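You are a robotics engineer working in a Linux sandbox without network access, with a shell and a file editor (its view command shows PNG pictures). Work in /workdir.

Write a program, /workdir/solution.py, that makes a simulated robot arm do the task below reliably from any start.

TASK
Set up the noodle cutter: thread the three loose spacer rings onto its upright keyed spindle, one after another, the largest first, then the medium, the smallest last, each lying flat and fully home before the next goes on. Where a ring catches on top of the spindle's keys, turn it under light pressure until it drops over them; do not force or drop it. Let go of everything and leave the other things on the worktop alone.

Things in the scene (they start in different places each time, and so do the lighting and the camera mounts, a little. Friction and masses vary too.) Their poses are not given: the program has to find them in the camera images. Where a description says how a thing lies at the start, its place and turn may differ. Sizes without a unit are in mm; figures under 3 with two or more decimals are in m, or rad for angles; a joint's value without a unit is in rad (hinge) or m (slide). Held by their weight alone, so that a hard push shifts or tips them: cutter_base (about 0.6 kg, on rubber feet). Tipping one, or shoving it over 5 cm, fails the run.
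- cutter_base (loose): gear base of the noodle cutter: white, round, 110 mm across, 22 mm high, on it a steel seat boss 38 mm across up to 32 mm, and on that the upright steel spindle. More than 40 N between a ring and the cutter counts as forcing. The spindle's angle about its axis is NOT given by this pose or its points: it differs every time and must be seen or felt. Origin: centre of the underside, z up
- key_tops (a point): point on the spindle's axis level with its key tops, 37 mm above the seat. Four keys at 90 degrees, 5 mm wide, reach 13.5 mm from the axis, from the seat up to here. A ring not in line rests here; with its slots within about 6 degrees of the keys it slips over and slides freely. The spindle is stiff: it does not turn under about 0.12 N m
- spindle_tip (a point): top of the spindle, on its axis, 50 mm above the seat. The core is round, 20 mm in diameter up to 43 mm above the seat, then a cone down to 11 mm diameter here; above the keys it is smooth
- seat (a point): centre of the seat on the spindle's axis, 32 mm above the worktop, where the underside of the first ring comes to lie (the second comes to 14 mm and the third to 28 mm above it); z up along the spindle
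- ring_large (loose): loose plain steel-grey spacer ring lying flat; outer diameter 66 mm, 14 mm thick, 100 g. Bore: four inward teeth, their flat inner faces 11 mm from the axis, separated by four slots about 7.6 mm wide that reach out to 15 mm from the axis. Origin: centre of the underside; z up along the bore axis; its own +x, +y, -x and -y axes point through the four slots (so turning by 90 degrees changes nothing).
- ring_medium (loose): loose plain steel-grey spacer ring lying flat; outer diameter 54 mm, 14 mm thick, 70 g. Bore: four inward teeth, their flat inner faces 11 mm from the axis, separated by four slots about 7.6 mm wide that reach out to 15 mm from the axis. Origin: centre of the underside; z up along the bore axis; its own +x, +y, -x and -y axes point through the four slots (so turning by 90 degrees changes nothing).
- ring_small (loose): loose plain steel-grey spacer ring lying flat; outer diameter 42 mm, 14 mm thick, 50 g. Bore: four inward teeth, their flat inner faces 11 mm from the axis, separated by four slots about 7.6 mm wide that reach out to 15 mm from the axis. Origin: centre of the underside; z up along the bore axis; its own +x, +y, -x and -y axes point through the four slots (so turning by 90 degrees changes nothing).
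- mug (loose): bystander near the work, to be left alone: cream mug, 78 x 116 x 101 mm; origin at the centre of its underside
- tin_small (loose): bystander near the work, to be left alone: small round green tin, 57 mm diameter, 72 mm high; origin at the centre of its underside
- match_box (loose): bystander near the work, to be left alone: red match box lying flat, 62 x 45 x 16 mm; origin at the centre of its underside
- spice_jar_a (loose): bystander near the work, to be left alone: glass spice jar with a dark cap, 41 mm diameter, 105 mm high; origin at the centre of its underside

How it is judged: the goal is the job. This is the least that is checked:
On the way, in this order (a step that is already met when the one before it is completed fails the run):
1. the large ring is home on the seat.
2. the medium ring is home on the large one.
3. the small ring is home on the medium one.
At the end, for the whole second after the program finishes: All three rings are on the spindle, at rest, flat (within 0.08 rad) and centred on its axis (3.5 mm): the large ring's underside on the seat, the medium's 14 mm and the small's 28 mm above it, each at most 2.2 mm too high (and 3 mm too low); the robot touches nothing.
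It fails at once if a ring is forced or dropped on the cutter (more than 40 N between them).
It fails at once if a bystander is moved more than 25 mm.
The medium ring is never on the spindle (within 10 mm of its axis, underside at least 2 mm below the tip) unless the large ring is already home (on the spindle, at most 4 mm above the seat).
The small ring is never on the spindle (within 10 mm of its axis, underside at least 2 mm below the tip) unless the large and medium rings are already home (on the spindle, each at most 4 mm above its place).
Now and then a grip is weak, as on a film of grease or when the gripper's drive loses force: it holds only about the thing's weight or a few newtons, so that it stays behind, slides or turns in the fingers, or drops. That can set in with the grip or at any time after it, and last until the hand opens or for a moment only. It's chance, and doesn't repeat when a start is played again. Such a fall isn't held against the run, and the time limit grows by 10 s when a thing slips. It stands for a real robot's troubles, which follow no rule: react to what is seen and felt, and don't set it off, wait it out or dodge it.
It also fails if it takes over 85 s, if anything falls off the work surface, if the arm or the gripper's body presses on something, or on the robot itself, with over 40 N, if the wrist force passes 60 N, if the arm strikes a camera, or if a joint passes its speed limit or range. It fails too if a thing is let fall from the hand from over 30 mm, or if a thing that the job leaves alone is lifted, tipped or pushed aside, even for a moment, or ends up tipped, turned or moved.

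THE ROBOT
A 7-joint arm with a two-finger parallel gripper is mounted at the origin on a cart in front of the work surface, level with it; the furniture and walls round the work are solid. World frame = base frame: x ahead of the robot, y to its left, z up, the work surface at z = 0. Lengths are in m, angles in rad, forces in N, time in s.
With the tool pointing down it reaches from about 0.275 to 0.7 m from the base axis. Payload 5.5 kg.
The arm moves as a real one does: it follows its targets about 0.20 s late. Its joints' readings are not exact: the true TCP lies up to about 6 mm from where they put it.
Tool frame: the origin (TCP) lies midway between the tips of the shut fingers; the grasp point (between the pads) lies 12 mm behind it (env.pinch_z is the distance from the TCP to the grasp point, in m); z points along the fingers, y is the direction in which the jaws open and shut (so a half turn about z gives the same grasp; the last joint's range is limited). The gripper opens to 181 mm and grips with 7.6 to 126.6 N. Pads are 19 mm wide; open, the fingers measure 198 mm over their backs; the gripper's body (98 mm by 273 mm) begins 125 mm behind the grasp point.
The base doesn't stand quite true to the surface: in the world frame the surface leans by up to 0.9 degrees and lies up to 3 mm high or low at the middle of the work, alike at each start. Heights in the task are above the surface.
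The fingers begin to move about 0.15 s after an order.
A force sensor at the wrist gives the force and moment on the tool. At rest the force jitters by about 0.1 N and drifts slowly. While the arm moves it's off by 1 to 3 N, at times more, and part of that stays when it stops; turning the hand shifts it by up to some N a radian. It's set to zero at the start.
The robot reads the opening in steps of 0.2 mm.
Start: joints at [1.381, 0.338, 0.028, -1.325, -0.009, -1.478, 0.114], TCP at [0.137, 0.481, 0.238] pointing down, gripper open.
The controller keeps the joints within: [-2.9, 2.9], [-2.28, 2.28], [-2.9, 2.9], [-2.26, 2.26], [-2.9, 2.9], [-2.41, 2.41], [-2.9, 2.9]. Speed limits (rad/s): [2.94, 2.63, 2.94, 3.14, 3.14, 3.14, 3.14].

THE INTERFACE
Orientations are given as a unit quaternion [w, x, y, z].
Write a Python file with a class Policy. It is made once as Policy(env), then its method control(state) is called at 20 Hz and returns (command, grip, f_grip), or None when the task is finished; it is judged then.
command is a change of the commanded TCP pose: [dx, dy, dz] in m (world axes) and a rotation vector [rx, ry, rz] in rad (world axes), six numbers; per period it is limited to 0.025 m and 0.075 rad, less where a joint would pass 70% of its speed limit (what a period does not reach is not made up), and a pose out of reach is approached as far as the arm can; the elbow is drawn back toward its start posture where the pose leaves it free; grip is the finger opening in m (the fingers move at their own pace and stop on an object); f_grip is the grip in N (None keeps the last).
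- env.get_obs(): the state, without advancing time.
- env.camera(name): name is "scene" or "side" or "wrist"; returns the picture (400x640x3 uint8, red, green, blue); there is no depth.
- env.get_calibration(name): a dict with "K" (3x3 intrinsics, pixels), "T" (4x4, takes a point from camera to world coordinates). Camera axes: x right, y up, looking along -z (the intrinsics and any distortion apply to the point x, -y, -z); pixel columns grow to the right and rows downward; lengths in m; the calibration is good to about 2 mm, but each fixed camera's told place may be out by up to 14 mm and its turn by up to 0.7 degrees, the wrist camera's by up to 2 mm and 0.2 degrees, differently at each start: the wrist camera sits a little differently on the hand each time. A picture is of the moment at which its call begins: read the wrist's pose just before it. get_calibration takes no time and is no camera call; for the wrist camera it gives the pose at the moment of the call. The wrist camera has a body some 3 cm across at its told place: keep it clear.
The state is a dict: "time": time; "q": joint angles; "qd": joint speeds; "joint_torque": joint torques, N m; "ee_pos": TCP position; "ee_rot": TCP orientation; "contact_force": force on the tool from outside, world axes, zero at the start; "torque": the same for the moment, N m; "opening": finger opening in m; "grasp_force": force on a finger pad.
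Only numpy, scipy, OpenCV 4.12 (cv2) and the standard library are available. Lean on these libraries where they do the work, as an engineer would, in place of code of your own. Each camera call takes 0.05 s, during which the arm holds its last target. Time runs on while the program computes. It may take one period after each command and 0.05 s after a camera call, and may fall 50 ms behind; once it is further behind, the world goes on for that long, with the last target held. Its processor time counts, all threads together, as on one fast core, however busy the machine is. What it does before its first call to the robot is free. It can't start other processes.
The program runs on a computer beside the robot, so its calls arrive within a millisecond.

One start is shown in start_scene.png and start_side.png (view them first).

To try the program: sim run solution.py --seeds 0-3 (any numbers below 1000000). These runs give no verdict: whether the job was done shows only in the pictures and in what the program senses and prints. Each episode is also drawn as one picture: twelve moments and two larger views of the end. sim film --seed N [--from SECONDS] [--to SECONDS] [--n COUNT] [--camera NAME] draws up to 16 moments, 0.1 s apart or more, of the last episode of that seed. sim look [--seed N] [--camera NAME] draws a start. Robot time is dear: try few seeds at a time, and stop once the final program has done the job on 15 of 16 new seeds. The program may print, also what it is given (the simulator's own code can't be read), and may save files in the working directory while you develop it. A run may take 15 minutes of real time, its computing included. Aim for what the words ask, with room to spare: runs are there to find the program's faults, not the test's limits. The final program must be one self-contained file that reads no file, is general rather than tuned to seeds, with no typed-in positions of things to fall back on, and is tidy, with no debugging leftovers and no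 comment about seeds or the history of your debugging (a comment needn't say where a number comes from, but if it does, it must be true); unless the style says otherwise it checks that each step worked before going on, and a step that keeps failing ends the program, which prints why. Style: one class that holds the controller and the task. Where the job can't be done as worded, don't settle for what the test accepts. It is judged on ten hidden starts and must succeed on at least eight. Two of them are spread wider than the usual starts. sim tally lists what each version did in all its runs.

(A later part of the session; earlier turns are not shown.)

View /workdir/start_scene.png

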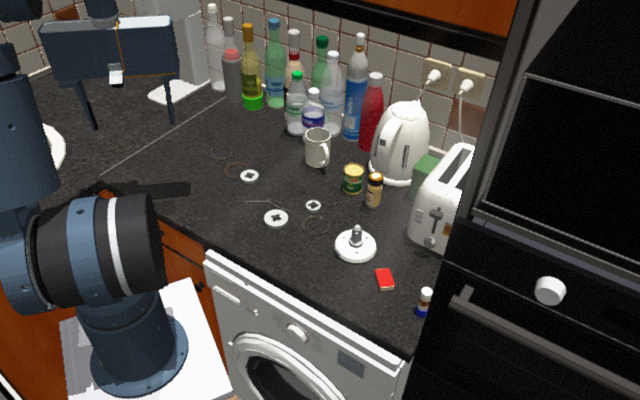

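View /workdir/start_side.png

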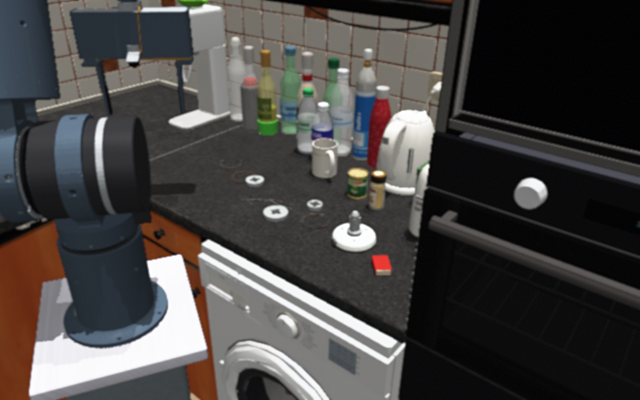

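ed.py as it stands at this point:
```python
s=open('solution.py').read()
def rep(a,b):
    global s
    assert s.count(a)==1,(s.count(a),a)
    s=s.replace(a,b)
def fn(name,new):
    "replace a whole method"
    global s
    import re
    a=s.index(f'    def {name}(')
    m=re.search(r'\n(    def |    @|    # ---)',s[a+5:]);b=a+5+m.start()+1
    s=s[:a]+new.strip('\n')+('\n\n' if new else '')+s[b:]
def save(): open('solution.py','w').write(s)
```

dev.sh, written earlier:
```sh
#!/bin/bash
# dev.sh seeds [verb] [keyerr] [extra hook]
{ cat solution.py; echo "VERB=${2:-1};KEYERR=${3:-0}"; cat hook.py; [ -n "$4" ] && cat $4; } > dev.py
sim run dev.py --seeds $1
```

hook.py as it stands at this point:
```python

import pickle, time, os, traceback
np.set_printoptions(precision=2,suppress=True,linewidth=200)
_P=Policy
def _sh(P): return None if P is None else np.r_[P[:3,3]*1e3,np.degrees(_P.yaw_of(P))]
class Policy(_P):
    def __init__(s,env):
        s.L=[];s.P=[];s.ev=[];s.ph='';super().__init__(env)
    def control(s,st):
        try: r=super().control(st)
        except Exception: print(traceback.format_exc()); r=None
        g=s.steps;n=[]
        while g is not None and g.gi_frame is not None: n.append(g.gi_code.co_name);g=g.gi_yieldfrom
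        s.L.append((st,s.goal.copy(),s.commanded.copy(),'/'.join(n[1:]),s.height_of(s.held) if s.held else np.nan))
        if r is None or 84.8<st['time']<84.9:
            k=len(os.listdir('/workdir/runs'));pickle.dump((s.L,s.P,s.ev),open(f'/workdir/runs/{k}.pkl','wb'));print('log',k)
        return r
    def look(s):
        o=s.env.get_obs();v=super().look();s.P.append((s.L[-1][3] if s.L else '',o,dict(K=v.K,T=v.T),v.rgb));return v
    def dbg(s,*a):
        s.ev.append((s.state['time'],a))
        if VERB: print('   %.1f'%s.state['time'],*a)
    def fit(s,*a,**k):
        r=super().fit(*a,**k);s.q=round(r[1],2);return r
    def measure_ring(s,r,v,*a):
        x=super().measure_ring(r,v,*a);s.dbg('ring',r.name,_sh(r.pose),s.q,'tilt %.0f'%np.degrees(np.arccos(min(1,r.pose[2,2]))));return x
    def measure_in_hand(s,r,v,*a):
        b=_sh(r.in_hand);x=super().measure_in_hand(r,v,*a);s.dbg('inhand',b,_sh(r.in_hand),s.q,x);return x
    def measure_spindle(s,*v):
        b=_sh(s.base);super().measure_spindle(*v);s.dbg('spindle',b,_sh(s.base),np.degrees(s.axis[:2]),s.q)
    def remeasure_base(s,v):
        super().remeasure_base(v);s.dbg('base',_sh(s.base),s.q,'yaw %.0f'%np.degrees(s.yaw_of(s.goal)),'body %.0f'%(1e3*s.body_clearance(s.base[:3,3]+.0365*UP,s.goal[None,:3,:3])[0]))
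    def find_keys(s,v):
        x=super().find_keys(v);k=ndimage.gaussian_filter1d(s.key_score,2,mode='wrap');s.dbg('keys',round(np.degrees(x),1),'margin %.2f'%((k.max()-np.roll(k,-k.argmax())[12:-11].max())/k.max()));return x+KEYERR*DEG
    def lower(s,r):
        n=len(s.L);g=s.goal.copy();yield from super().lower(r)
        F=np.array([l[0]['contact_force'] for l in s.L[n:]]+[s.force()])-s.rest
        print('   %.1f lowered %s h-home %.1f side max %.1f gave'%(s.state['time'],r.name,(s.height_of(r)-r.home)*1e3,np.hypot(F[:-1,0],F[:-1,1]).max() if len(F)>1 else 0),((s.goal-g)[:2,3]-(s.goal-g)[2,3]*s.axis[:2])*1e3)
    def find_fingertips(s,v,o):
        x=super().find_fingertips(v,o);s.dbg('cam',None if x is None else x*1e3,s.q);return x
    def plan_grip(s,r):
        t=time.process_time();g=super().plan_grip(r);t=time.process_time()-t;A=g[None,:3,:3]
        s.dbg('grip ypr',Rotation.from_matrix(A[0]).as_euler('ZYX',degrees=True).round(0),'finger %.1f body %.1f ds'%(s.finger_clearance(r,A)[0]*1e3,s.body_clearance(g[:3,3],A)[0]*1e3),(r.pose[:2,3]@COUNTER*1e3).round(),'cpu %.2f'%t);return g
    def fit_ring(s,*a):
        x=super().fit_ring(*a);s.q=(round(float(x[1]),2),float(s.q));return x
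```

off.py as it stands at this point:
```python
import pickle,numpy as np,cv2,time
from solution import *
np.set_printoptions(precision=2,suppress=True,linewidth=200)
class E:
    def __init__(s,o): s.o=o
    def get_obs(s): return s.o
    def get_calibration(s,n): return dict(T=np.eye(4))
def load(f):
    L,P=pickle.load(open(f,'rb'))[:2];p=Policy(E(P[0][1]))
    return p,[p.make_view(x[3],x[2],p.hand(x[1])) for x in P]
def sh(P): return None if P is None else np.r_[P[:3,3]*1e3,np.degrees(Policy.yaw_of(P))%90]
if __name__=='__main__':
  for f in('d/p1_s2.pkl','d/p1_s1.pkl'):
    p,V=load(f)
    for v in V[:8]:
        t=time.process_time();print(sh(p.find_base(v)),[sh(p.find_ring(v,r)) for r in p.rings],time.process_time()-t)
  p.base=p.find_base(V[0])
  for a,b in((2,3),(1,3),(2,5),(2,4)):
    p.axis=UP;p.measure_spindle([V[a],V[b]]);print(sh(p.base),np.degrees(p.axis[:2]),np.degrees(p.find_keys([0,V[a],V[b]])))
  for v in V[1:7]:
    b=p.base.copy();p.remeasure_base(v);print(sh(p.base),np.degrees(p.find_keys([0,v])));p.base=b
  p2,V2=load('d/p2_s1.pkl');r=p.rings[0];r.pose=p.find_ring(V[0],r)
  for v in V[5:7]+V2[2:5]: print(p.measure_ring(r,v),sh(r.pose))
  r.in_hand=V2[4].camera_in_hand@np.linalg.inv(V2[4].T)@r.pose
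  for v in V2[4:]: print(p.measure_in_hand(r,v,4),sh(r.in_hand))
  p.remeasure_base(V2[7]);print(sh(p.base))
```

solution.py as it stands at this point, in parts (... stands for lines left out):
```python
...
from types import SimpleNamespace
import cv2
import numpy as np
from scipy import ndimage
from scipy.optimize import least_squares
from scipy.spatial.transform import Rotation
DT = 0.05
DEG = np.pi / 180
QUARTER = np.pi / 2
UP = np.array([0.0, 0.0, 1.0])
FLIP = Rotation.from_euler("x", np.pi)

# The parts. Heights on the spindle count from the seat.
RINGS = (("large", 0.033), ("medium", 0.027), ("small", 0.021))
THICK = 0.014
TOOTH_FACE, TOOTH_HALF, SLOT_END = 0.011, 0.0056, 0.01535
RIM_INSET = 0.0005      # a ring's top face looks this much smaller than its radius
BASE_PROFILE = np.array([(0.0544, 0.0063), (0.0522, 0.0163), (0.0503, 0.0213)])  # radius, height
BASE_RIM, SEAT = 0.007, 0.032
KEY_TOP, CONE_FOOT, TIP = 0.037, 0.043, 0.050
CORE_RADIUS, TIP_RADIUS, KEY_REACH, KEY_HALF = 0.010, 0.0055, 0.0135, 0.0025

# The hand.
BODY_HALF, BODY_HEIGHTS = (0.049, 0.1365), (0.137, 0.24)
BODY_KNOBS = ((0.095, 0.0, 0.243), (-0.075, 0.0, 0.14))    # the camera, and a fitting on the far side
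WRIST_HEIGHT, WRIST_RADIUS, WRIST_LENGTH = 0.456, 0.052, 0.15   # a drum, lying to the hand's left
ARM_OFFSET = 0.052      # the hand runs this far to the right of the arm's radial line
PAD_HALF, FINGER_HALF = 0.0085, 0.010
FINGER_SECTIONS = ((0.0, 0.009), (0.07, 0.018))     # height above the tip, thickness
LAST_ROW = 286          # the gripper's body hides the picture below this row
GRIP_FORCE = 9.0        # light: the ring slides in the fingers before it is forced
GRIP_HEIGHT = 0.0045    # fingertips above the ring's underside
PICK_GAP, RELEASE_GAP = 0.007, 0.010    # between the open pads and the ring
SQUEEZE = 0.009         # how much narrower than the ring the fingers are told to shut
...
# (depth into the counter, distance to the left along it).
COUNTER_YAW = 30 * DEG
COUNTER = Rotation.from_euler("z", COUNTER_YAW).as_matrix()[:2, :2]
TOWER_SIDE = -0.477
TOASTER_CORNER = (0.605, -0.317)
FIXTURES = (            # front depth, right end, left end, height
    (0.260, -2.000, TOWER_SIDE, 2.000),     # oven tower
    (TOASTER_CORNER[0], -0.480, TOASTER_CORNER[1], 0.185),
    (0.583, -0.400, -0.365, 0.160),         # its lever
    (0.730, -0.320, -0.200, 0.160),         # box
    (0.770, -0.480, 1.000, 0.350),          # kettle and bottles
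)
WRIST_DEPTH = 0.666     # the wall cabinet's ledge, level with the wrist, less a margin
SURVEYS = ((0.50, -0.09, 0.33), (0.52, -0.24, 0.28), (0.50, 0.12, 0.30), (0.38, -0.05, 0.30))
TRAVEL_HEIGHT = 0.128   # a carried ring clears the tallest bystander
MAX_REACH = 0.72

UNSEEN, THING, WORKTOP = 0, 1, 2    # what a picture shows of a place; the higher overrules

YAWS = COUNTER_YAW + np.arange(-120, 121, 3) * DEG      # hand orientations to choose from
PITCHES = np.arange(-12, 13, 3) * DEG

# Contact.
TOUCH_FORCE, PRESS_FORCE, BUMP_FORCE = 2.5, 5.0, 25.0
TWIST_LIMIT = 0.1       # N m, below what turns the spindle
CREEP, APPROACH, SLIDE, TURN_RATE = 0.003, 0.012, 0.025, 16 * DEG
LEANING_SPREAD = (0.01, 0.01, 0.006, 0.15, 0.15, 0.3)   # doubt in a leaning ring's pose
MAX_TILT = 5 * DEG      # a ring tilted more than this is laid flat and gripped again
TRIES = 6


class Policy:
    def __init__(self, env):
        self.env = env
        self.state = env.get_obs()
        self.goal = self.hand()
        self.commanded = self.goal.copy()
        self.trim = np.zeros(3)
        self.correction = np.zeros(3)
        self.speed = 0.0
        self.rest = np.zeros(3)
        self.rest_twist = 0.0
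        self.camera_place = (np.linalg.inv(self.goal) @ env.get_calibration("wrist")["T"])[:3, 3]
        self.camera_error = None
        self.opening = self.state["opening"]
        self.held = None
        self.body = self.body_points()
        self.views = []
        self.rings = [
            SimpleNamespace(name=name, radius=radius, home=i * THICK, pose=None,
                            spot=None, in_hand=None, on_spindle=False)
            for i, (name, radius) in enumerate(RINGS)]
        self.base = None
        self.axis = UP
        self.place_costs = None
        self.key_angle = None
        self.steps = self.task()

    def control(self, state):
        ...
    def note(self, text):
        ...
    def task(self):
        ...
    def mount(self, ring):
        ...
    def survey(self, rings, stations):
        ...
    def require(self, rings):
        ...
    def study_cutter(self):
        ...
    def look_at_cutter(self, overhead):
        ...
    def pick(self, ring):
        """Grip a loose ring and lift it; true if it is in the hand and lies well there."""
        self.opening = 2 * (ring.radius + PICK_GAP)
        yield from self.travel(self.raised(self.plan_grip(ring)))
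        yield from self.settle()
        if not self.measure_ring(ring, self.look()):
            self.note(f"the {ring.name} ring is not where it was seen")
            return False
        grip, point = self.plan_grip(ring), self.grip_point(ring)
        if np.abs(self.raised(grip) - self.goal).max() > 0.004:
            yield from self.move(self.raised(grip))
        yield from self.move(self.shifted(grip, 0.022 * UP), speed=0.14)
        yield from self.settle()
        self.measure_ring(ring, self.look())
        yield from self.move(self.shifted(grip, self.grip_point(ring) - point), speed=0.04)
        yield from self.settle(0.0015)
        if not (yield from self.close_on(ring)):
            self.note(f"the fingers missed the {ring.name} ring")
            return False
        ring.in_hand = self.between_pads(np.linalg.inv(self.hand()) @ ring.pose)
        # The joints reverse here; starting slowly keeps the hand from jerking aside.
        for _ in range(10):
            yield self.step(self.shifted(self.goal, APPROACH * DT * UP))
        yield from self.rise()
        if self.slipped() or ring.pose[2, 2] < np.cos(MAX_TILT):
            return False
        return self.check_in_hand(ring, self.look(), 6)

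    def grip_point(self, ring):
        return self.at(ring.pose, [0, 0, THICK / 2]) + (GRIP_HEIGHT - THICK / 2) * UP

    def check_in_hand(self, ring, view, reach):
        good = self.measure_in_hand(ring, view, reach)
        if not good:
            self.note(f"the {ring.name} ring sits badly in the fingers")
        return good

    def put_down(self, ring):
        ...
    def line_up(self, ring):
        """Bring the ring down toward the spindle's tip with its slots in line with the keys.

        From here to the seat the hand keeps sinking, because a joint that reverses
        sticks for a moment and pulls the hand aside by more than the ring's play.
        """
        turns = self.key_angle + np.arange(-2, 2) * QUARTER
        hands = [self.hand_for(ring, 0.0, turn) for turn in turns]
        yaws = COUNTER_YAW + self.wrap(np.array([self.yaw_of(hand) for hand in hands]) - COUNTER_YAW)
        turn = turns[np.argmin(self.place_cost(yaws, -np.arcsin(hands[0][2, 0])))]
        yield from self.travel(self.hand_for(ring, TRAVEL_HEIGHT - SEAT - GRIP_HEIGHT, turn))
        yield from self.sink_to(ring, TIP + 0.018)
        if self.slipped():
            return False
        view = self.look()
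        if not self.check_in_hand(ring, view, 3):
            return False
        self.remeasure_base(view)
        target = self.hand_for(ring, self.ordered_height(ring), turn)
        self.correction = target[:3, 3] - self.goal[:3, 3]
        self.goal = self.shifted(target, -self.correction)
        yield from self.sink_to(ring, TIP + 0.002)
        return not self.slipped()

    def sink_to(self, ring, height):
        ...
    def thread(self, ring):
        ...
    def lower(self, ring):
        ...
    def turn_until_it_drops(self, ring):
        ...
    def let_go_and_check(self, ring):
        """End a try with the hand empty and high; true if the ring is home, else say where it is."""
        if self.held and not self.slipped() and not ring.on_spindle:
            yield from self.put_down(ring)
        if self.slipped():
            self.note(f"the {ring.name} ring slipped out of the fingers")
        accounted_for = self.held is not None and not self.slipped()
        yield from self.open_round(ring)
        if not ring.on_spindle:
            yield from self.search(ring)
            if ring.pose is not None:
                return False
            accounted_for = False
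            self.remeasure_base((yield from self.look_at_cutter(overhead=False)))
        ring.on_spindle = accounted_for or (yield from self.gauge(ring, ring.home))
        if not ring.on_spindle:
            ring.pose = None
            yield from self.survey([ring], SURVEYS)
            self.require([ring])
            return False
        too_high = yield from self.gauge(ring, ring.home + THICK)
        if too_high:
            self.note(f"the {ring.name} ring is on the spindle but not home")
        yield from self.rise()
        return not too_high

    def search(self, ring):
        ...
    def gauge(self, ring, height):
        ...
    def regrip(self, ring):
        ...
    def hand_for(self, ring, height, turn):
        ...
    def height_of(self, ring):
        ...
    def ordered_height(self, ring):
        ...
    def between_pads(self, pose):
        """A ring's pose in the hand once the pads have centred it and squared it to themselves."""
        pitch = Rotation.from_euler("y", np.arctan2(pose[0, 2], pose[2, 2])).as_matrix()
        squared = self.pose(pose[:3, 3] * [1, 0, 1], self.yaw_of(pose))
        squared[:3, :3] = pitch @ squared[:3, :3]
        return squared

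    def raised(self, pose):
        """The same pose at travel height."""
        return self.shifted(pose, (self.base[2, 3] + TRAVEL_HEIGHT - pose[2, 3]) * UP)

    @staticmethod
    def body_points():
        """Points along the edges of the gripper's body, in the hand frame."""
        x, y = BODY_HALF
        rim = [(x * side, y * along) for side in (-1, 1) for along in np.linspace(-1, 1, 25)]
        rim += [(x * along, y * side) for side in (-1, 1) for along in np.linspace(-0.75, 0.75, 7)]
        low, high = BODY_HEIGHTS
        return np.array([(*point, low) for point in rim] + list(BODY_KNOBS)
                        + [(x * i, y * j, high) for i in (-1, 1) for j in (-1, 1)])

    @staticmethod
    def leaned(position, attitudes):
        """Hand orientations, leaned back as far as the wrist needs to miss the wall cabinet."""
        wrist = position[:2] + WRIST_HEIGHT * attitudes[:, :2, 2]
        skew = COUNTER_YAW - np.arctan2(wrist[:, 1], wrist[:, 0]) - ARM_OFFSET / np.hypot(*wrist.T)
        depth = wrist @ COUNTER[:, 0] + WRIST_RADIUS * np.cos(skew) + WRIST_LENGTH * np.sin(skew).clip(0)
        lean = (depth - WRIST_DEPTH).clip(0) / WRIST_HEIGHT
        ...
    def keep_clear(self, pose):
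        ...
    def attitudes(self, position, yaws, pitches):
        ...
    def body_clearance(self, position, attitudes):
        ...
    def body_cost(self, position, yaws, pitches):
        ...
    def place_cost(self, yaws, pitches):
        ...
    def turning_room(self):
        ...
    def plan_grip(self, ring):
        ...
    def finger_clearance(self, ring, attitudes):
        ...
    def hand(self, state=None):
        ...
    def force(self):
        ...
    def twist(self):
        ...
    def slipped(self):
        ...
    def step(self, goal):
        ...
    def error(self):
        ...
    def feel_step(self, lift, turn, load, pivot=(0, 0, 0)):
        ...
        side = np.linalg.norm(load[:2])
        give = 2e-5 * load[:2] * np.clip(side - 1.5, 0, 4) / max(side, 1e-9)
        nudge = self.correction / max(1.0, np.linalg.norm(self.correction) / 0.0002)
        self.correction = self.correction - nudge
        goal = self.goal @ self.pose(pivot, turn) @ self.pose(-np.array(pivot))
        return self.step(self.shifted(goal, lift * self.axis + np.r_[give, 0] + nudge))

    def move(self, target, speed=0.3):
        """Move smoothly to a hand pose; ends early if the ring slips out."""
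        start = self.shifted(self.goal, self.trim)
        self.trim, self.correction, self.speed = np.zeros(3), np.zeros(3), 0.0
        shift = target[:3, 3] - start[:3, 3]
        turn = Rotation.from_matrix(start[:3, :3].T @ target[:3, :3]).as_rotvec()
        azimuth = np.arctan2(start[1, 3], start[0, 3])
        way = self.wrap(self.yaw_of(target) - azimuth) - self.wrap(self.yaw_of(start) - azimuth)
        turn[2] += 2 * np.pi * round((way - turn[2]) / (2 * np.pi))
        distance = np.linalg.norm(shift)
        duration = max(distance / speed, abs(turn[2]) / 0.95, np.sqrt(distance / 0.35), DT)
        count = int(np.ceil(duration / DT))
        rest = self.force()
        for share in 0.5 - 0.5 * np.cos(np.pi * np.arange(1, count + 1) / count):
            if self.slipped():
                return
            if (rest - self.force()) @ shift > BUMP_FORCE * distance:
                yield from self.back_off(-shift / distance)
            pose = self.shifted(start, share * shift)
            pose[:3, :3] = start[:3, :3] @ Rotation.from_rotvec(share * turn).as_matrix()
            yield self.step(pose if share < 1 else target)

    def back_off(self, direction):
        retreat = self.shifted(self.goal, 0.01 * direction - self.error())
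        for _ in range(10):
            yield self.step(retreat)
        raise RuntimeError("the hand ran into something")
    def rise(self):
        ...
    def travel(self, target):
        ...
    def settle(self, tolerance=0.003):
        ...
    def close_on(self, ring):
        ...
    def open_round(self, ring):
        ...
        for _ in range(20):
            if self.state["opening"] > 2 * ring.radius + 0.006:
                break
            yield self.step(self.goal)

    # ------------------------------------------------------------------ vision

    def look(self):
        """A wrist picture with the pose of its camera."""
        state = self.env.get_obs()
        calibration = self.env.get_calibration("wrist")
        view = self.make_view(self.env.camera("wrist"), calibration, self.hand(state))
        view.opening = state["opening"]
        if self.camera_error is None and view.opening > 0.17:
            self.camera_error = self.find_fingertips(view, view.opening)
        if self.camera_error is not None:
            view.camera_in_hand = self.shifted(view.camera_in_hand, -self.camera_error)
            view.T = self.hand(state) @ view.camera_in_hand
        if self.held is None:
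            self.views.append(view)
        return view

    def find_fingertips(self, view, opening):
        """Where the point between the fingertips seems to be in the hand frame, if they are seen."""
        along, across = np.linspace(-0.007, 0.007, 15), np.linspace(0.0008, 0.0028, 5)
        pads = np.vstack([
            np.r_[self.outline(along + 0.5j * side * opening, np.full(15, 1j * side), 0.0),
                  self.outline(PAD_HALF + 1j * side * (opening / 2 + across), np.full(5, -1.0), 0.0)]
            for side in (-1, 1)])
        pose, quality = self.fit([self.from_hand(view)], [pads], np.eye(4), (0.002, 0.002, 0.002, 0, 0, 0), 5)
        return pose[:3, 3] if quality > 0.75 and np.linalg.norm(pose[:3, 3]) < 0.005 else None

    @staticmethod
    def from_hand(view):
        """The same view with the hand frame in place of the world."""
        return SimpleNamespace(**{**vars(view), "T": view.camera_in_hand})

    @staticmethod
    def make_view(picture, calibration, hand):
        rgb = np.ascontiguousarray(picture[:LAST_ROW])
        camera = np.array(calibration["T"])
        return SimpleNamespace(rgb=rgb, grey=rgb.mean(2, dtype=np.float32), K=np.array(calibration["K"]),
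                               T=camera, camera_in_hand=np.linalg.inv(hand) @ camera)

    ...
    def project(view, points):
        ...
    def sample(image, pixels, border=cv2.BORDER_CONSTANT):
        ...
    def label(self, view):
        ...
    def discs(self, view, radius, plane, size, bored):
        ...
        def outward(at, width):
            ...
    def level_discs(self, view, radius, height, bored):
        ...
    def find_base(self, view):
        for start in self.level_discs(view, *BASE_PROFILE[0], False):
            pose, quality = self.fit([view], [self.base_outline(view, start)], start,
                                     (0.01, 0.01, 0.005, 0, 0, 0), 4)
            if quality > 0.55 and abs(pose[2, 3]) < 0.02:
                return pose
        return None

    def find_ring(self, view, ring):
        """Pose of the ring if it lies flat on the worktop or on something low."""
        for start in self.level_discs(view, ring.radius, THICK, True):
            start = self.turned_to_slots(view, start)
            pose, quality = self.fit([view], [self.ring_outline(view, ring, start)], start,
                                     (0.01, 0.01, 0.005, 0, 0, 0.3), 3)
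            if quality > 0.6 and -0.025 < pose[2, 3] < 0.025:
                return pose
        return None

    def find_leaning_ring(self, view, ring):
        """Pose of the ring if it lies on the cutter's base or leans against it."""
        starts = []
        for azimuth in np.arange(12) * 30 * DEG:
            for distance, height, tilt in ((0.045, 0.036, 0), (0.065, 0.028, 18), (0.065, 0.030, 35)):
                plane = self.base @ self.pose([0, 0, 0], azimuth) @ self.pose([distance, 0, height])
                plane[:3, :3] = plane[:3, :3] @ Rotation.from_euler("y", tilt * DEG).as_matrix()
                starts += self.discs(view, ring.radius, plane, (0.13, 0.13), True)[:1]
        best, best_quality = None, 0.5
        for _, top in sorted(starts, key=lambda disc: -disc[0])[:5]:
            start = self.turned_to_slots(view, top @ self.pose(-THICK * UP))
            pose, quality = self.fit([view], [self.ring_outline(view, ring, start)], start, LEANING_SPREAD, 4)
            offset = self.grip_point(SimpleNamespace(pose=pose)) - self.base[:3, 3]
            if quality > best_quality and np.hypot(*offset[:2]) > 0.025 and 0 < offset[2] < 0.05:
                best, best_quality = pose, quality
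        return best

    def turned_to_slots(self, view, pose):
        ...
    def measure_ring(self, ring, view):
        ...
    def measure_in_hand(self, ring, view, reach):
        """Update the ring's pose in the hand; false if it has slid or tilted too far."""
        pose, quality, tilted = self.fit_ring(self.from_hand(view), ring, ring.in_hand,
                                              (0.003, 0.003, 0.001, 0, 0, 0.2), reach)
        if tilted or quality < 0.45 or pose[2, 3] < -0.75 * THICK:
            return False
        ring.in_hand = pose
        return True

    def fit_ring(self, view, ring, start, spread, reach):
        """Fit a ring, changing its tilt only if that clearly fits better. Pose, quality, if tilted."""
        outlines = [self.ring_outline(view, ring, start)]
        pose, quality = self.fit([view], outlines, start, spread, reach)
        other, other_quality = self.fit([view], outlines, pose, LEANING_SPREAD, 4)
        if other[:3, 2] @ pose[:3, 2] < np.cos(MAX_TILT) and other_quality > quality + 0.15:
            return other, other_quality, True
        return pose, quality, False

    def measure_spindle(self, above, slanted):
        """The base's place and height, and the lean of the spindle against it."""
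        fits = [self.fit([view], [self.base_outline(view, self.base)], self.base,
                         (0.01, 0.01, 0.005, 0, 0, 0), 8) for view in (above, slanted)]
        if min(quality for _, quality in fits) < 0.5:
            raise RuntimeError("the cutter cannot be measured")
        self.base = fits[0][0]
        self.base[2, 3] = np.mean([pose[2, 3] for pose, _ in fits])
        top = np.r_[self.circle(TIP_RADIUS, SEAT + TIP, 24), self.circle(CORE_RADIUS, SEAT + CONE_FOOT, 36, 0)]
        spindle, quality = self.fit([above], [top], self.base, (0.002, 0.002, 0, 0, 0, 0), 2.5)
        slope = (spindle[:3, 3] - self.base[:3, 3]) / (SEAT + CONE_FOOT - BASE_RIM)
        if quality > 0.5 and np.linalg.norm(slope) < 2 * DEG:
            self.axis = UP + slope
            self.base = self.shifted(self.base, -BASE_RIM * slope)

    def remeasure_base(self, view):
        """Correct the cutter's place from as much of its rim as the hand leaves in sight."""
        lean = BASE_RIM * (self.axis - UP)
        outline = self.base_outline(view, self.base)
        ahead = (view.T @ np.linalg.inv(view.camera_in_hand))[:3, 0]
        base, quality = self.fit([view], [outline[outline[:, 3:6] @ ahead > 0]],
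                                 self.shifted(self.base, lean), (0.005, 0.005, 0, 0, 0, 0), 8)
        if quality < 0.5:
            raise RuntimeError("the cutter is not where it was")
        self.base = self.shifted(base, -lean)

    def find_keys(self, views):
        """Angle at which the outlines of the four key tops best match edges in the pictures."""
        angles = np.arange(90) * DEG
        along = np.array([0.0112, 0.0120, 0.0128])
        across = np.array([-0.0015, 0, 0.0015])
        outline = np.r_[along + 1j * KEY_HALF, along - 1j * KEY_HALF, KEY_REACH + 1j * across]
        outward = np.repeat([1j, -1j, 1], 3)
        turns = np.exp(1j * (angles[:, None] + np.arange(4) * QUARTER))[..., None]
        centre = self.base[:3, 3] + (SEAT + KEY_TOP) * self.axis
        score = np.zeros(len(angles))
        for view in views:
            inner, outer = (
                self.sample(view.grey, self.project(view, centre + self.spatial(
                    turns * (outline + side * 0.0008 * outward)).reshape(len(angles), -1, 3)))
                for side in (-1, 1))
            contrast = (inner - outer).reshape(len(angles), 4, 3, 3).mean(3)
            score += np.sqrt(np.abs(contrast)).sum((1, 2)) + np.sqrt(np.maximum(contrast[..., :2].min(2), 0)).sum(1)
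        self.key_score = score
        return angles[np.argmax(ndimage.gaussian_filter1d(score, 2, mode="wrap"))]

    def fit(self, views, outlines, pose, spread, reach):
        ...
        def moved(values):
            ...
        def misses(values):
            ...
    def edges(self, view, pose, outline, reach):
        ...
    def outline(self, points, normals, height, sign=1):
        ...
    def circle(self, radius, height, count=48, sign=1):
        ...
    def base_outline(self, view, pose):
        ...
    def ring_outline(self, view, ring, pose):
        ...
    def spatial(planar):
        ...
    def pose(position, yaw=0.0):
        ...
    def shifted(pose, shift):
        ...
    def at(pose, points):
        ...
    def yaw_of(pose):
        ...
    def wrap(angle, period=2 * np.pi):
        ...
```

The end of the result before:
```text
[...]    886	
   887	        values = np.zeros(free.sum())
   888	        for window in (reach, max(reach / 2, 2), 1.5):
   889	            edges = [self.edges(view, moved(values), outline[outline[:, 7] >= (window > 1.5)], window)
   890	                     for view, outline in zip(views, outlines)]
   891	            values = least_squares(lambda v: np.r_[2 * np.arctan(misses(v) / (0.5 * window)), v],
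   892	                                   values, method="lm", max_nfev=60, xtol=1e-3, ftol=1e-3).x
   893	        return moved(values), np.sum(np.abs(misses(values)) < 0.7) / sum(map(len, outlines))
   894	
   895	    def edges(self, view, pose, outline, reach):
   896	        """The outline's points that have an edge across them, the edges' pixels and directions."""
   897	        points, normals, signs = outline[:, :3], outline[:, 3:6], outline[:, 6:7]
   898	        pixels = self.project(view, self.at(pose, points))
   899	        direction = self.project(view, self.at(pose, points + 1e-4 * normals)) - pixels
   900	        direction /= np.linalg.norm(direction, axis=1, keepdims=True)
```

```bash
cd /workdir; python3 - <<'E'
import ed,re
from ed import rep,fn
fn('fit','''
    def fit(self, view, outline, pose, spread, reach):
        """Move a pose until its outline lies on edges in the picture.

        spread says how far the pose may be out along and about its own axes (0 holds
        it), reach how many pixels away an edge may be at first. Returns the pose and
        the share of the outline that has an edge on it.
        """
        spread = np.r_[spread, 0.2]     # the last is the bloom of bright edges, in pixels
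        free = spread > 0

        def unpack(values):
            change = np.zeros(7)
            change[free] = values * spread[free]
            step = self.pose(change[:3])
            step[:3, :3] = cv2.Rodrigues(change[3:6])[0]
            return pose @ step, change[6]

        def misses(values, rows, pixels, directions):
            moved, bloom = unpack(values)
            offsets = self.project(view, self.at(moved, rows[:, :3])) - pixels
            return np.sum(offsets * directions, 1) + bloom * rows[:, 6]

        def residuals(values, edges, window):
            return np.r_[2 * np.arctan(2 * misses(values, *edges) / window), values]

        values = np.zeros(free.sum())
        alone = outline[outline[:, 7] > 0]
        for rows, window in ((alone, reach), (alone, max(reach / 2, 2)), (outline, 1.5)):
            edges = self.edges(view, unpack(values)[0], rows, window)
            values = least_squares(residuals, values, args=(edges, window), method="lm",
                                   max_nfev=60, xtol=1e-3, ftol=1e-3).x
        return unpack(values)[0], np.sum(np.abs(misses(values, *edges)) < 0.7) / len(outline)
''')
rep("self.fit([self.from_hand(view)], [pads], np.eye(4), (0.002, 0.002, 0.002, 0, 0, 0), 5)","self.fit(self.from_hand(view), pads, np.eye(4), (0.002, 0.002, 0.002, 0, 0, 0), 5)")
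rep("self.fit([view], [self.base_outline(view, start)], start,","self.fit(view, self.base_outline(view, start), start,")
ed.s=ed.s.replace("self.fit([view], [self.ring_outline(view, ring, start)], start,","self.fit(view, self.ring_outline(view, ring, start), start,")
rep("outlines = [self.ring_outline(view, ring, start)]","outline = self.ring_outline(view, ring, start)")
ed.s=ed.s.replace("self.fit([view], outlines,","self.fit(view, outline,")
rep("self.fit([view], [self.base_outline(view, self.base)], self.base,","self.fit(view, self.base_outline(view, self.base), self.base,")
rep("self.fit([above], [top],","self.fit(above, top,")
rep("self.fit([view], [outline[outline[:, 3:6] @ ahead > 0]],","self.fit(view, outline[outline[:, 3:6] @ ahead > 0],")
rep("        self.key_score = score\n","")
rep("if tilted or quality < 0.45 or","if tilted or quality < 0.35 or")
rep("[(0.0544, 0.0063), (0.0522, 0.0163), (0.0503, 0.0213)]","[(0.0544, 0.007), (0.0522, 0.017), (0.0503, 0.022)]")
rep("self.gauge(ring, ring.home + THICK)","self.gauge(ring, ring.home + THICK - 0.001)")
fn('move','''
    def move(self, target, speed=0.3):
        """Move smoothly to a hand pose; ends early if the ring slips out."""
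        start = self.shifted(self.goal, self.trim)
        self.trim, self.correction, self.speed = np.zeros(3), np.zeros(3), 0.0
        shift = target[:3, 3] - start[:3, 3]
        angles = Rotation.from_matrix([start[:3, :3], target[:3, :3]]).as_euler("ZYX")
        angles[:, 0] = COUNTER_YAW + self.wrap(angles[:, 0] - COUNTER_YAW)     # never turn round the back
        turn = angles[1] - angles[0]
        distance = np.linalg.norm(shift)
        duration = max(distance / speed, np.linalg.norm(turn * [1, 3, 3]) / 0.9, np.sqrt(distance / 0.35), DT)
        count = int(np.ceil(duration / DT))
        rest = self.force()
        for share in 0.5 - 0.5 * np.cos(np.pi * np.arange(1, count + 1) / count):
            if self.slipped():
                return
            if (rest - self.force()) @ shift > BUMP_FORCE * distance:
                yield from self.back_off(-shift / distance)
            pose = self.shifted(start, share * shift)
            pose[:3, :3] = Rotation.from_euler("ZYX", angles[0] + share * turn).as_matrix()
            yield self.step(pose)
''')
fn('look','''
    def look(self):
        """A wrist picture with the pose of its camera, corrected by where it shows the fingertips."""
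        state = self.env.get_obs()
        calibration = self.env.get_calibration("wrist")
        view = self.make_view(self.env.camera("wrist"), calibration, state)
        if self.camera_error is None and view.opening > 0.17:
            self.camera_error = self.find_fingertips(view)
        if self.camera_error is not None:
            view.camera_in_hand = self.shifted(view.camera_in_hand, -self.camera_error)
            view.T = view.hand @ view.camera_in_hand
        if self.held is None:
            self.views.append(view)
        return view
''')
rep("    @staticmethod\n    def make_view","    def make_view")
fn('make_view','''
    def make_view(self, picture, calibration, state):
        rgb = np.ascontiguousarray(picture[:LAST_ROW])
        camera, hand = np.array(calibration["T"]), self.hand(state)
        return SimpleNamespace(rgb=rgb, grey=rgb.mean(2, dtype=np.float32), K=np.array(calibration["K"]),
                               T=camera, hand=hand, camera_in_hand=np.linalg.inv(hand) @ camera,
                               opening=state["opening"])
''')
rep("def find_fingertips(self, view, opening):","def find_fingertips(self, view):")
rep("0.5j * side * opening","0.5j * side * view.opening");rep("(opening / 2 + across)","(view.opening / 2 + across)")
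rep("""        ahead = (view.T @ np.linalg.inv(view.camera_in_hand))[:3, 0]
""","");rep("outline[:, 3:6] @ ahead > 0","outline[:, 3:6] @ view.hand[:3, 0] > 0")
ed.s=ed.s.replace("self.grip_point(ring)","self.grip_point(ring.pose)").replace("self.grip_point(SimpleNamespace(pose=pose))","self.grip_point(pose)")
fn('grip_point','')
rep("    def raised(self, pose):",'''    def grip_point(self, pose):
        """Where the fingertips go to grip a ring that has this pose."""
        return self.at(pose, [0, 0, THICK / 2]) + (GRIP_HEIGHT - THICK / 2) * UP

    def raised(self, pose):''')
fn('check_in_hand','')
ed.s=ed.s.replace("self.check_in_hand(","self.measure_in_hand(")
rep("""pose[2, 3] < -0.75 * THICK:
""","""pose[2, 3] < -0.75 * THICK:
            self.note(f"the {ring.name} ring sits badly in the fingers")
""")
rep('true if the ring is home, else say where it is."""','true if the ring is home, else find where it is."""')
rep("""        self.trim = np.zeros(3)
        self.correction = np.zeros(3)
        self.speed = 0.0
        self.rest = np.zeros(3)
""","""        self.trim = np.zeros(3)         # added to the goal to cancel what joint friction leaves
        self.correction = np.zeros(3)   # a shift of the goal that is still to be eased in
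        self.speed = 0.0                # of sinking along the spindle
        self.rest = np.zeros(3)         # what the force sensor reads in free air
""")
rep("SURVEYS = ((0.50, -0.09, 0.33), (0.52, -0.24, 0.28), (0.50, 0.12, 0.30), (0.38, -0.05, 0.30))","\n# Stations from which the wrist camera covers the worktop within reach: depth, left, height.\nSURVEYS = ((0.50, -0.09, 0.33), (0.52, -0.24, 0.28), (0.50, 0.12, 0.30), (0.38, -0.05, 0.30))")
rep("    (TOASTER_CORNER[0], -0.480, TOASTER_CORNER[1], 0.185),\n","    (TOASTER_CORNER[0], -0.480, TOASTER_CORNER[1], 0.185),  # toaster\n")
rep("CREEP, APPROACH, SLIDE, TURN_RATE = 0.003, 0.012, 0.025, 16 * DEG","CREEP, APPROACH, SLIDE, TURN_RATE = 0.003, 0.012, 0.025, 16 * DEG     # per second")
ed.save()
h=open('hook.py').read()
h=h.replace("k=ndimage.gaussian_filter1d(s.key_score,2,mode='wrap');","").replace(",'margin %.2f'%((k.max()-np.roll(k,-k.argmax())[12:-11].max())/k.max())","").replace("find_fingertips(s,v,o)","find_fingertips(s,v)").replace("find_fingertips(v,o)","find_fingertips(v)")
open('hook.py','w').write(h)
o=open('off.py').read().replace("p.hand(x[1]))","x[1])");open('off.py','w').write(o)
E
(echo "DROPS=dict(large=(.005,.062))"; cat drop.py) > x.py; ./dev.sh 6 1 35 x.py; ./dev.sh 20 0;./dev.sh 23 0; ./dev.sh 28 0
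```

```text
seed 6: ran (69.22 s, 0.47 s of it while the program computed)
  peaks (forces smoothed over 0.04 s; joint_speed as a share of its limit): {'wrist_N': 18.77, 'joint_speed': 0.51}
  printed:
       1.8 cam [ 0.79 -0.35  1.86] 1.0
       4.4 spindle [617.67 -32.79  -3.48   0.  ] [617.72 -31.76  -6.17   0.  ] [-0.47  0.47] 0.93
       4.4 keys 39.0
       4.4 grip ypr [-12.  -9.   0.] finger 110.6 body 190.5 ds [468.  52.] cpu 0.08
       6.1 ring large [381.76 277.81  -7.04 -14.81] (1.0, 1.0) tilt 0
       6.1 grip ypr [-12.  -9.   0.] finger 110.6 body 189.1 ds [470.  50.] cpu 0.08
       7.2 ring large [381.86 277.87  -7.6  -15.01] (0.97, 0.98) tilt 0
       9.5 inhand [-0.66  0.   -4.96 -3.09] [-0.61  0.06 -4.91 -3.06] (0.95, 0.97) True
     10.2 s  the large ring slipped out of the fingers
       11.8 grip ypr [18. -9.  0.] finger 33.3 body 209.2 ds [481. -11.] cpu 0.06
       13.1 ring large [423.17 231.08  -6.87  15.57] (1.0, 1.0) tilt 0
       13.1 grip ypr [18. -9.  0.] finger 32.9 body 208.1 ds [482. -11.] cpu 0.06
       14.2 ring large [423.33 231.13  -6.98  15.84] (0.94, 0.95) tilt 0
       16.5 inhand [ 0.1   0.   -4.78 -2.21] [ 0.06  0.1  -4.72 -2.42] (0.97, 0.97) True
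       19.5 inhand [ 0.06  0.1  -4.72 -2.42] [-0.37  0.1  -5.31 -2.23] (0.82, 0.85) True
       19.5 base [617.54 -31.97  -6.17   0.  ] 0.97 yaw -14 body 23
       INJECT 19.9667
     20.5 s  the large ring slipped out of the fingers
       23.4 base [617.24 -31.56  -6.17   0.  ] 1.0 yaw -12 body 4
     26.7 s  the large ring is on the spindle but not home
       27.6 base [617.22 -31.49  -6.17   0.  ] 0.97 yaw -12 body 4
       30.0 lowered large h-home 36.9 side max 1.0 gave [ 0.01 -0.01]
     30.0 s  the large ring caught on the keys; turning it
       35.7 lowered large h-home -0.6 side max 2.8 gave [0.02 0.11]
     37.9 s  the large ring is home
       37.9 grip ypr [27. -9.  0.] finger 53.7 body 165.2 ds [ 430. -122.] cpu 0.08
       39.6 ring medium [433.31 109.37  -6.02  -7.76] (1.0, 1.0) tilt 0
       39.6 grip ypr [30. -9.  0.] finger 52.5 body 159.3 ds [ 430. -122.] cpu 0.11
       40.8 ring medium [433.45 109.38  -5.88  -8.32] (0.98, 0.98) tilt 0
       43.0 inhand [  2.15  -0.    -4.32 -38.99] [  1.83   0.11  -4.38 -38.76] (0.94, 0.94) True
       45.5 inhand [  1.83   0.11  -4.38 -38.76] [  1.37   0.05  -5.62 -38.6 ] (0.77, 0.78) True
       45.5 base [618.93 -31.59  -6.17   0.  ] 0.92 yaw -11 body 20
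       50.9 lowered medium h-home 1.0 side max 0.9 gave [ 0.01 -0.01]
     53.0 s  the medium ring is home
       53.0 grip ypr [-69.  -9.   0.] finger 31.7 body 45.1 ds [ 488. -224.] cpu 0.09
       54.9 ring small [534.72  50.14  -5.69 -15.02] (1.0, 1.0) tilt 0
       54.9 grip ypr [-69.  -9.   0.] finger 31.0 body 45.1 ds [ 488. -224.] cpu 0.10
       56.0 ring small [534.88  50.17  -4.96 -14.85] (0.99, 0.99) tilt 0
       58.3 inhand [-0.51  0.   -4.06 54.81] [-0.39  0.04 -3.81 54.43] (0.96, 0.97) True
       60.7 inhand [-0.39  0.04 -3.81 54.43] [-0.65  0.04 -4.5  54.59] (0.7, 0.7) True
       60.7 base [618.91 -31.4   -6.17   0.  ] 0.97 yaw -14 body 21
       65.5 lowered small h-home 1.4 side max 1.0 gave [ 0.01 -0.01]
     67.6 s  the small ring is home
    All three rings are home.
    log 8
seed 6 drawn, picture: /workdir/pics/film_16_6.png
1 run
seed 20: ran (58.93 s, 0.23 s of it while the program computed)
  peaks (forces smoothed over 0.04 s; joint_speed as a share of its limit): {'wrist_N': 14.91, 'joint_speed': 0.38}
  printed:
      9.2 s  the large ring slipped out of the fingers
       24.6 lowered large h-home -0.4 side max 1.7 gave [-0.   -0.01]
     26.8 s  the large ring is home
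       41.2 lowered medium h-home -1.2 side max 1.7 gave [-0.   -0.01]
     43.3 s  the medium ring is home
       55.3 lowered small h-home -0.8 side max 0.9 gave [-0.   -0.01]
     57.3 s  the small ring is home
    All three rings are home.
    log 9
seed 20 drawn, picture: /workdir/pics/film_17_20.png
1 run
seed 23: ran (61.03 s, 0.38 s of it while the program computed)
  peaks (forces smoothed over 0.04 s; joint_speed as a share of its limit): {'wrist_N': 14.52, 'joint_speed': 0.53}
  printed:
       18.5 lowered large h-home -1.7 side max 1.7 gave [-0.   -0.01]
     20.6 s  the large ring is home
     25.2 s  the medium ring slipped out of the fingers
       42.0 lowered medium h-home -2.1 side max 1.1 gave [-0.   -0.01]
     44.1 s  the medium ring is home
       57.4 lowered small h-home -0.4 side max 1.3 gave [-0.   -0.01]
     59.4 s  the small ring is home
    All three rings are home.
    log 10
seed 23 drawn, picture: /workdir/pics/film_18_23.png
1 run
seed 28: ran (57.57 s, 0.17 s of it while the program computed)
  peaks (forces smoothed over 0.04 s; joint_speed as a share of its limit): {'wrist_N': 17.62, 'joint_speed': 0.44}
  printed:
      9.4 s  the large ring slipped out of the fingers
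       25.1 lowered large h-home 1.8 side max 1.1 gave [ 0.01 -0.01]
     27.3 s  the large ring is home
       40.0 lowered medium h-home 2.5 side max 1.6 gave [ 0.02 -0.01]
     42.1 s  the medium ring is home
       53.9 lowered small h-home 2.2 side max 1.7 gave [ 0.01 -0.01]
     56.0 s  the small ring is home
    All three rings are home.
    log 11
seed 28 drawn, picture: /workdir/pics/film_19_28.png
1 run
```

```bash
cd /workdir; python3 - <<'E'
import pickle,numpy as np
np.set_printoptions(precision=1,suppress=True,linewidth=250)
for k in (8,9,10,11):
    L=pickle.load(open(f'runs/{k}.pkl','rb'))[0]
    held=np.array([not np.isnan(l[4]) for l in L]);st=np.where(held[1:]&~held[:-1])[0]+1
    for i in st:
        if 'pick' not in L[i][3]:continue
        j=i
        while held[j]:j+=1
        S=[l[0] for l in L[i-1:j+1]]
        gf=np.array([s['grasp_force'] for s in S]);op=np.array([s['opening']*1e3 for s in S]);z=np.array([s['ee_pos'][2]*1e3 for s in S])
        print(k,'t %.1f dur %.1f'%(S[0]['time'],S[-1]['time']-S[0]['time']),'gf min %.1f op %.1f..%.1f'%(gf[:-2].min(),op[0],op[-3]))
        if len(S)<60: print('   gf',gf,'\n   op',op,'\n   z',z.round(),'\n  fz',np.array([s['contact_force'][2] for s in S]))
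E
```

```text
8 t 8.4 dur 1.8 gf min 9.0 op 66.8..66.7
   gf [10.9  9.   9.   9.   9.   9.   9.   9.   9.   9.   9.   9.   9.   9.   9.   9.   9.   9.   9.   9.   9.   9.   9.   9.   9.   9.   9.   9.   9.   9.   9.   9.   9.   9.   9.5  0. ] 
   op [66.8 66.7 66.7 66.7 66.7 66.7 66.7 66.7 66.7 66.7 66.7 66.7 66.7 66.7 66.7 66.7 66.7 66.7 66.7 66.7 66.7 66.7 66.7 66.7 66.7 66.7 66.7 66.7 66.7 66.7 66.7 66.7 66.7 66.7 64.2 60.4] 
   z [ -3.  -3.  -3.  -3.  -3.  -3.  -3.  -3.  -3.  -3.  -2.  -2.  -2.  -1.   1.   4.   9.  16.  26.  37.  51.  65.  79.  92. 110. 116. 119. 120. 120. 120. 120. 121. 121. 121. 121. 121.] 
  fz [ 1.2  6.6  9.   9.3  7.   5.1  3.2  2.   2.8  5.6  6.   0.1 -1.1 -0.5 -1.4 -2.4 -1.5 -2.1 -3.8 -0.7 -1.7 -2.   0.1 -0.1  2.1  0.4 -0.1 -0.  -0.4 -1.1  0.2 -1.4 -0.8  0.5  1.3  1.1]
8 t 15.4 dur 5.1 gf min 0.0 op 66.8..68.1
8 t 41.9 dur 9.0 gf min 5.4 op 54.6..54.4
8 t 57.2 dur 8.3 gf min 9.0 op 42.2..42.2
9 t 8.3 dur 0.9 gf min 8.2 op 64.4..64.2
   gf [9.  9.  9.  9.  9.  9.  9.  9.  9.  9.  9.  9.  9.  9.  9.  9.  8.2 0.  0. ] 
   op [64.4 64.4 64.4 64.4 64.4 64.4 64.4 64.4 64.4 64.4 64.4 64.4 64.4 64.4 64.4 64.4 64.2 63.  59.1] 
   z [-1. -1. -1. -1. -1. -1. -1. -1. -1. -1. -1. -1. -0.  0.  2.  5. 10. 17. 27.] 
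  fz [-1.1 -1.1 -1.  -1.1 -1.1 -1.3 -1.3 -1.2 -1.1 -1.2 -1.1 -0.6 -1.2 -1.2 -2.2 -3.3 -2.7 -2.3 -2.2]
9 t 14.5 dur 10.1 gf min 9.0 op 64.4..64.4
9 t 30.7 dur 10.5 gf min 9.0 op 53.2..53.2
9 t 46.6 dur 8.6 gf min 9.0 op 41.5..41.5
10 t 8.0 dur 10.4 gf min 9.0 op 65.1..65.1
10 t 24.4 dur 0.8 gf min 5.5 op 53.0..52.5
   gf [9.  9.  9.  9.  9.  6.4 5.6 5.6 5.5 5.5 5.5 5.5 5.5 5.5 5.5 5.5 0. ] 
   op [53.  53.  53.  53.  53.  52.5 52.5 52.5 52.5 52.5 52.5 52.5 52.5 52.5 52.5 52.3 49.2] 
   z [-1. -1. -1. -1. -1. -1. -1. -1. -1. -1. -0.  0.  1.  1.  3.  5. 10.] 
  fz [10.5 15.1 14.6 12.7  9.9  0.4  0.2  0.2 -0.4 -0.4 -1.1 -0.1 -0.  -0.3 -1.1 -2.5 -2.1]
10 t 31.5 dur 10.5 gf min 9.0 op 54.1..54.1
10 t 48.0 dur 9.4 gf min 9.0 op 42.2..42.2
11 t 8.6 dur 0.8 gf min 4.6 op 65.1..64.4
   gf [9.  9.  9.  5.4 5.  4.7 4.6 4.6 4.6 4.6 4.6 4.6 4.6 4.6 4.6 4.6 0. ] 
   op [65.1 65.1 65.1 64.4 64.4 64.4 64.4 64.4 64.4 64.4 64.4 64.4 64.4 64.4 64.4 64.2 61.9] 
   z [-2. -2. -2. -2. -2. -2. -2. -2. -2. -2. -2. -2. -2. -1.  1.  3.  8.] 
  fz [ 0.9  1.   1.3 -0.2  0.2 -0.1 -0.   0.3  0.1  0.1  0.5 -0.3 -0.2 -1.  -1.4 -1.9 -1.1]
11 t 15.0 dur 10.1 gf min 9.0 op 64.4..64.4
11 t 30.9 dur 9.1 gf min 9.0 op 53.5..53.5
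11 t 45.7 dur 8.2 gf min 9.0 op 41.3..41.3
```

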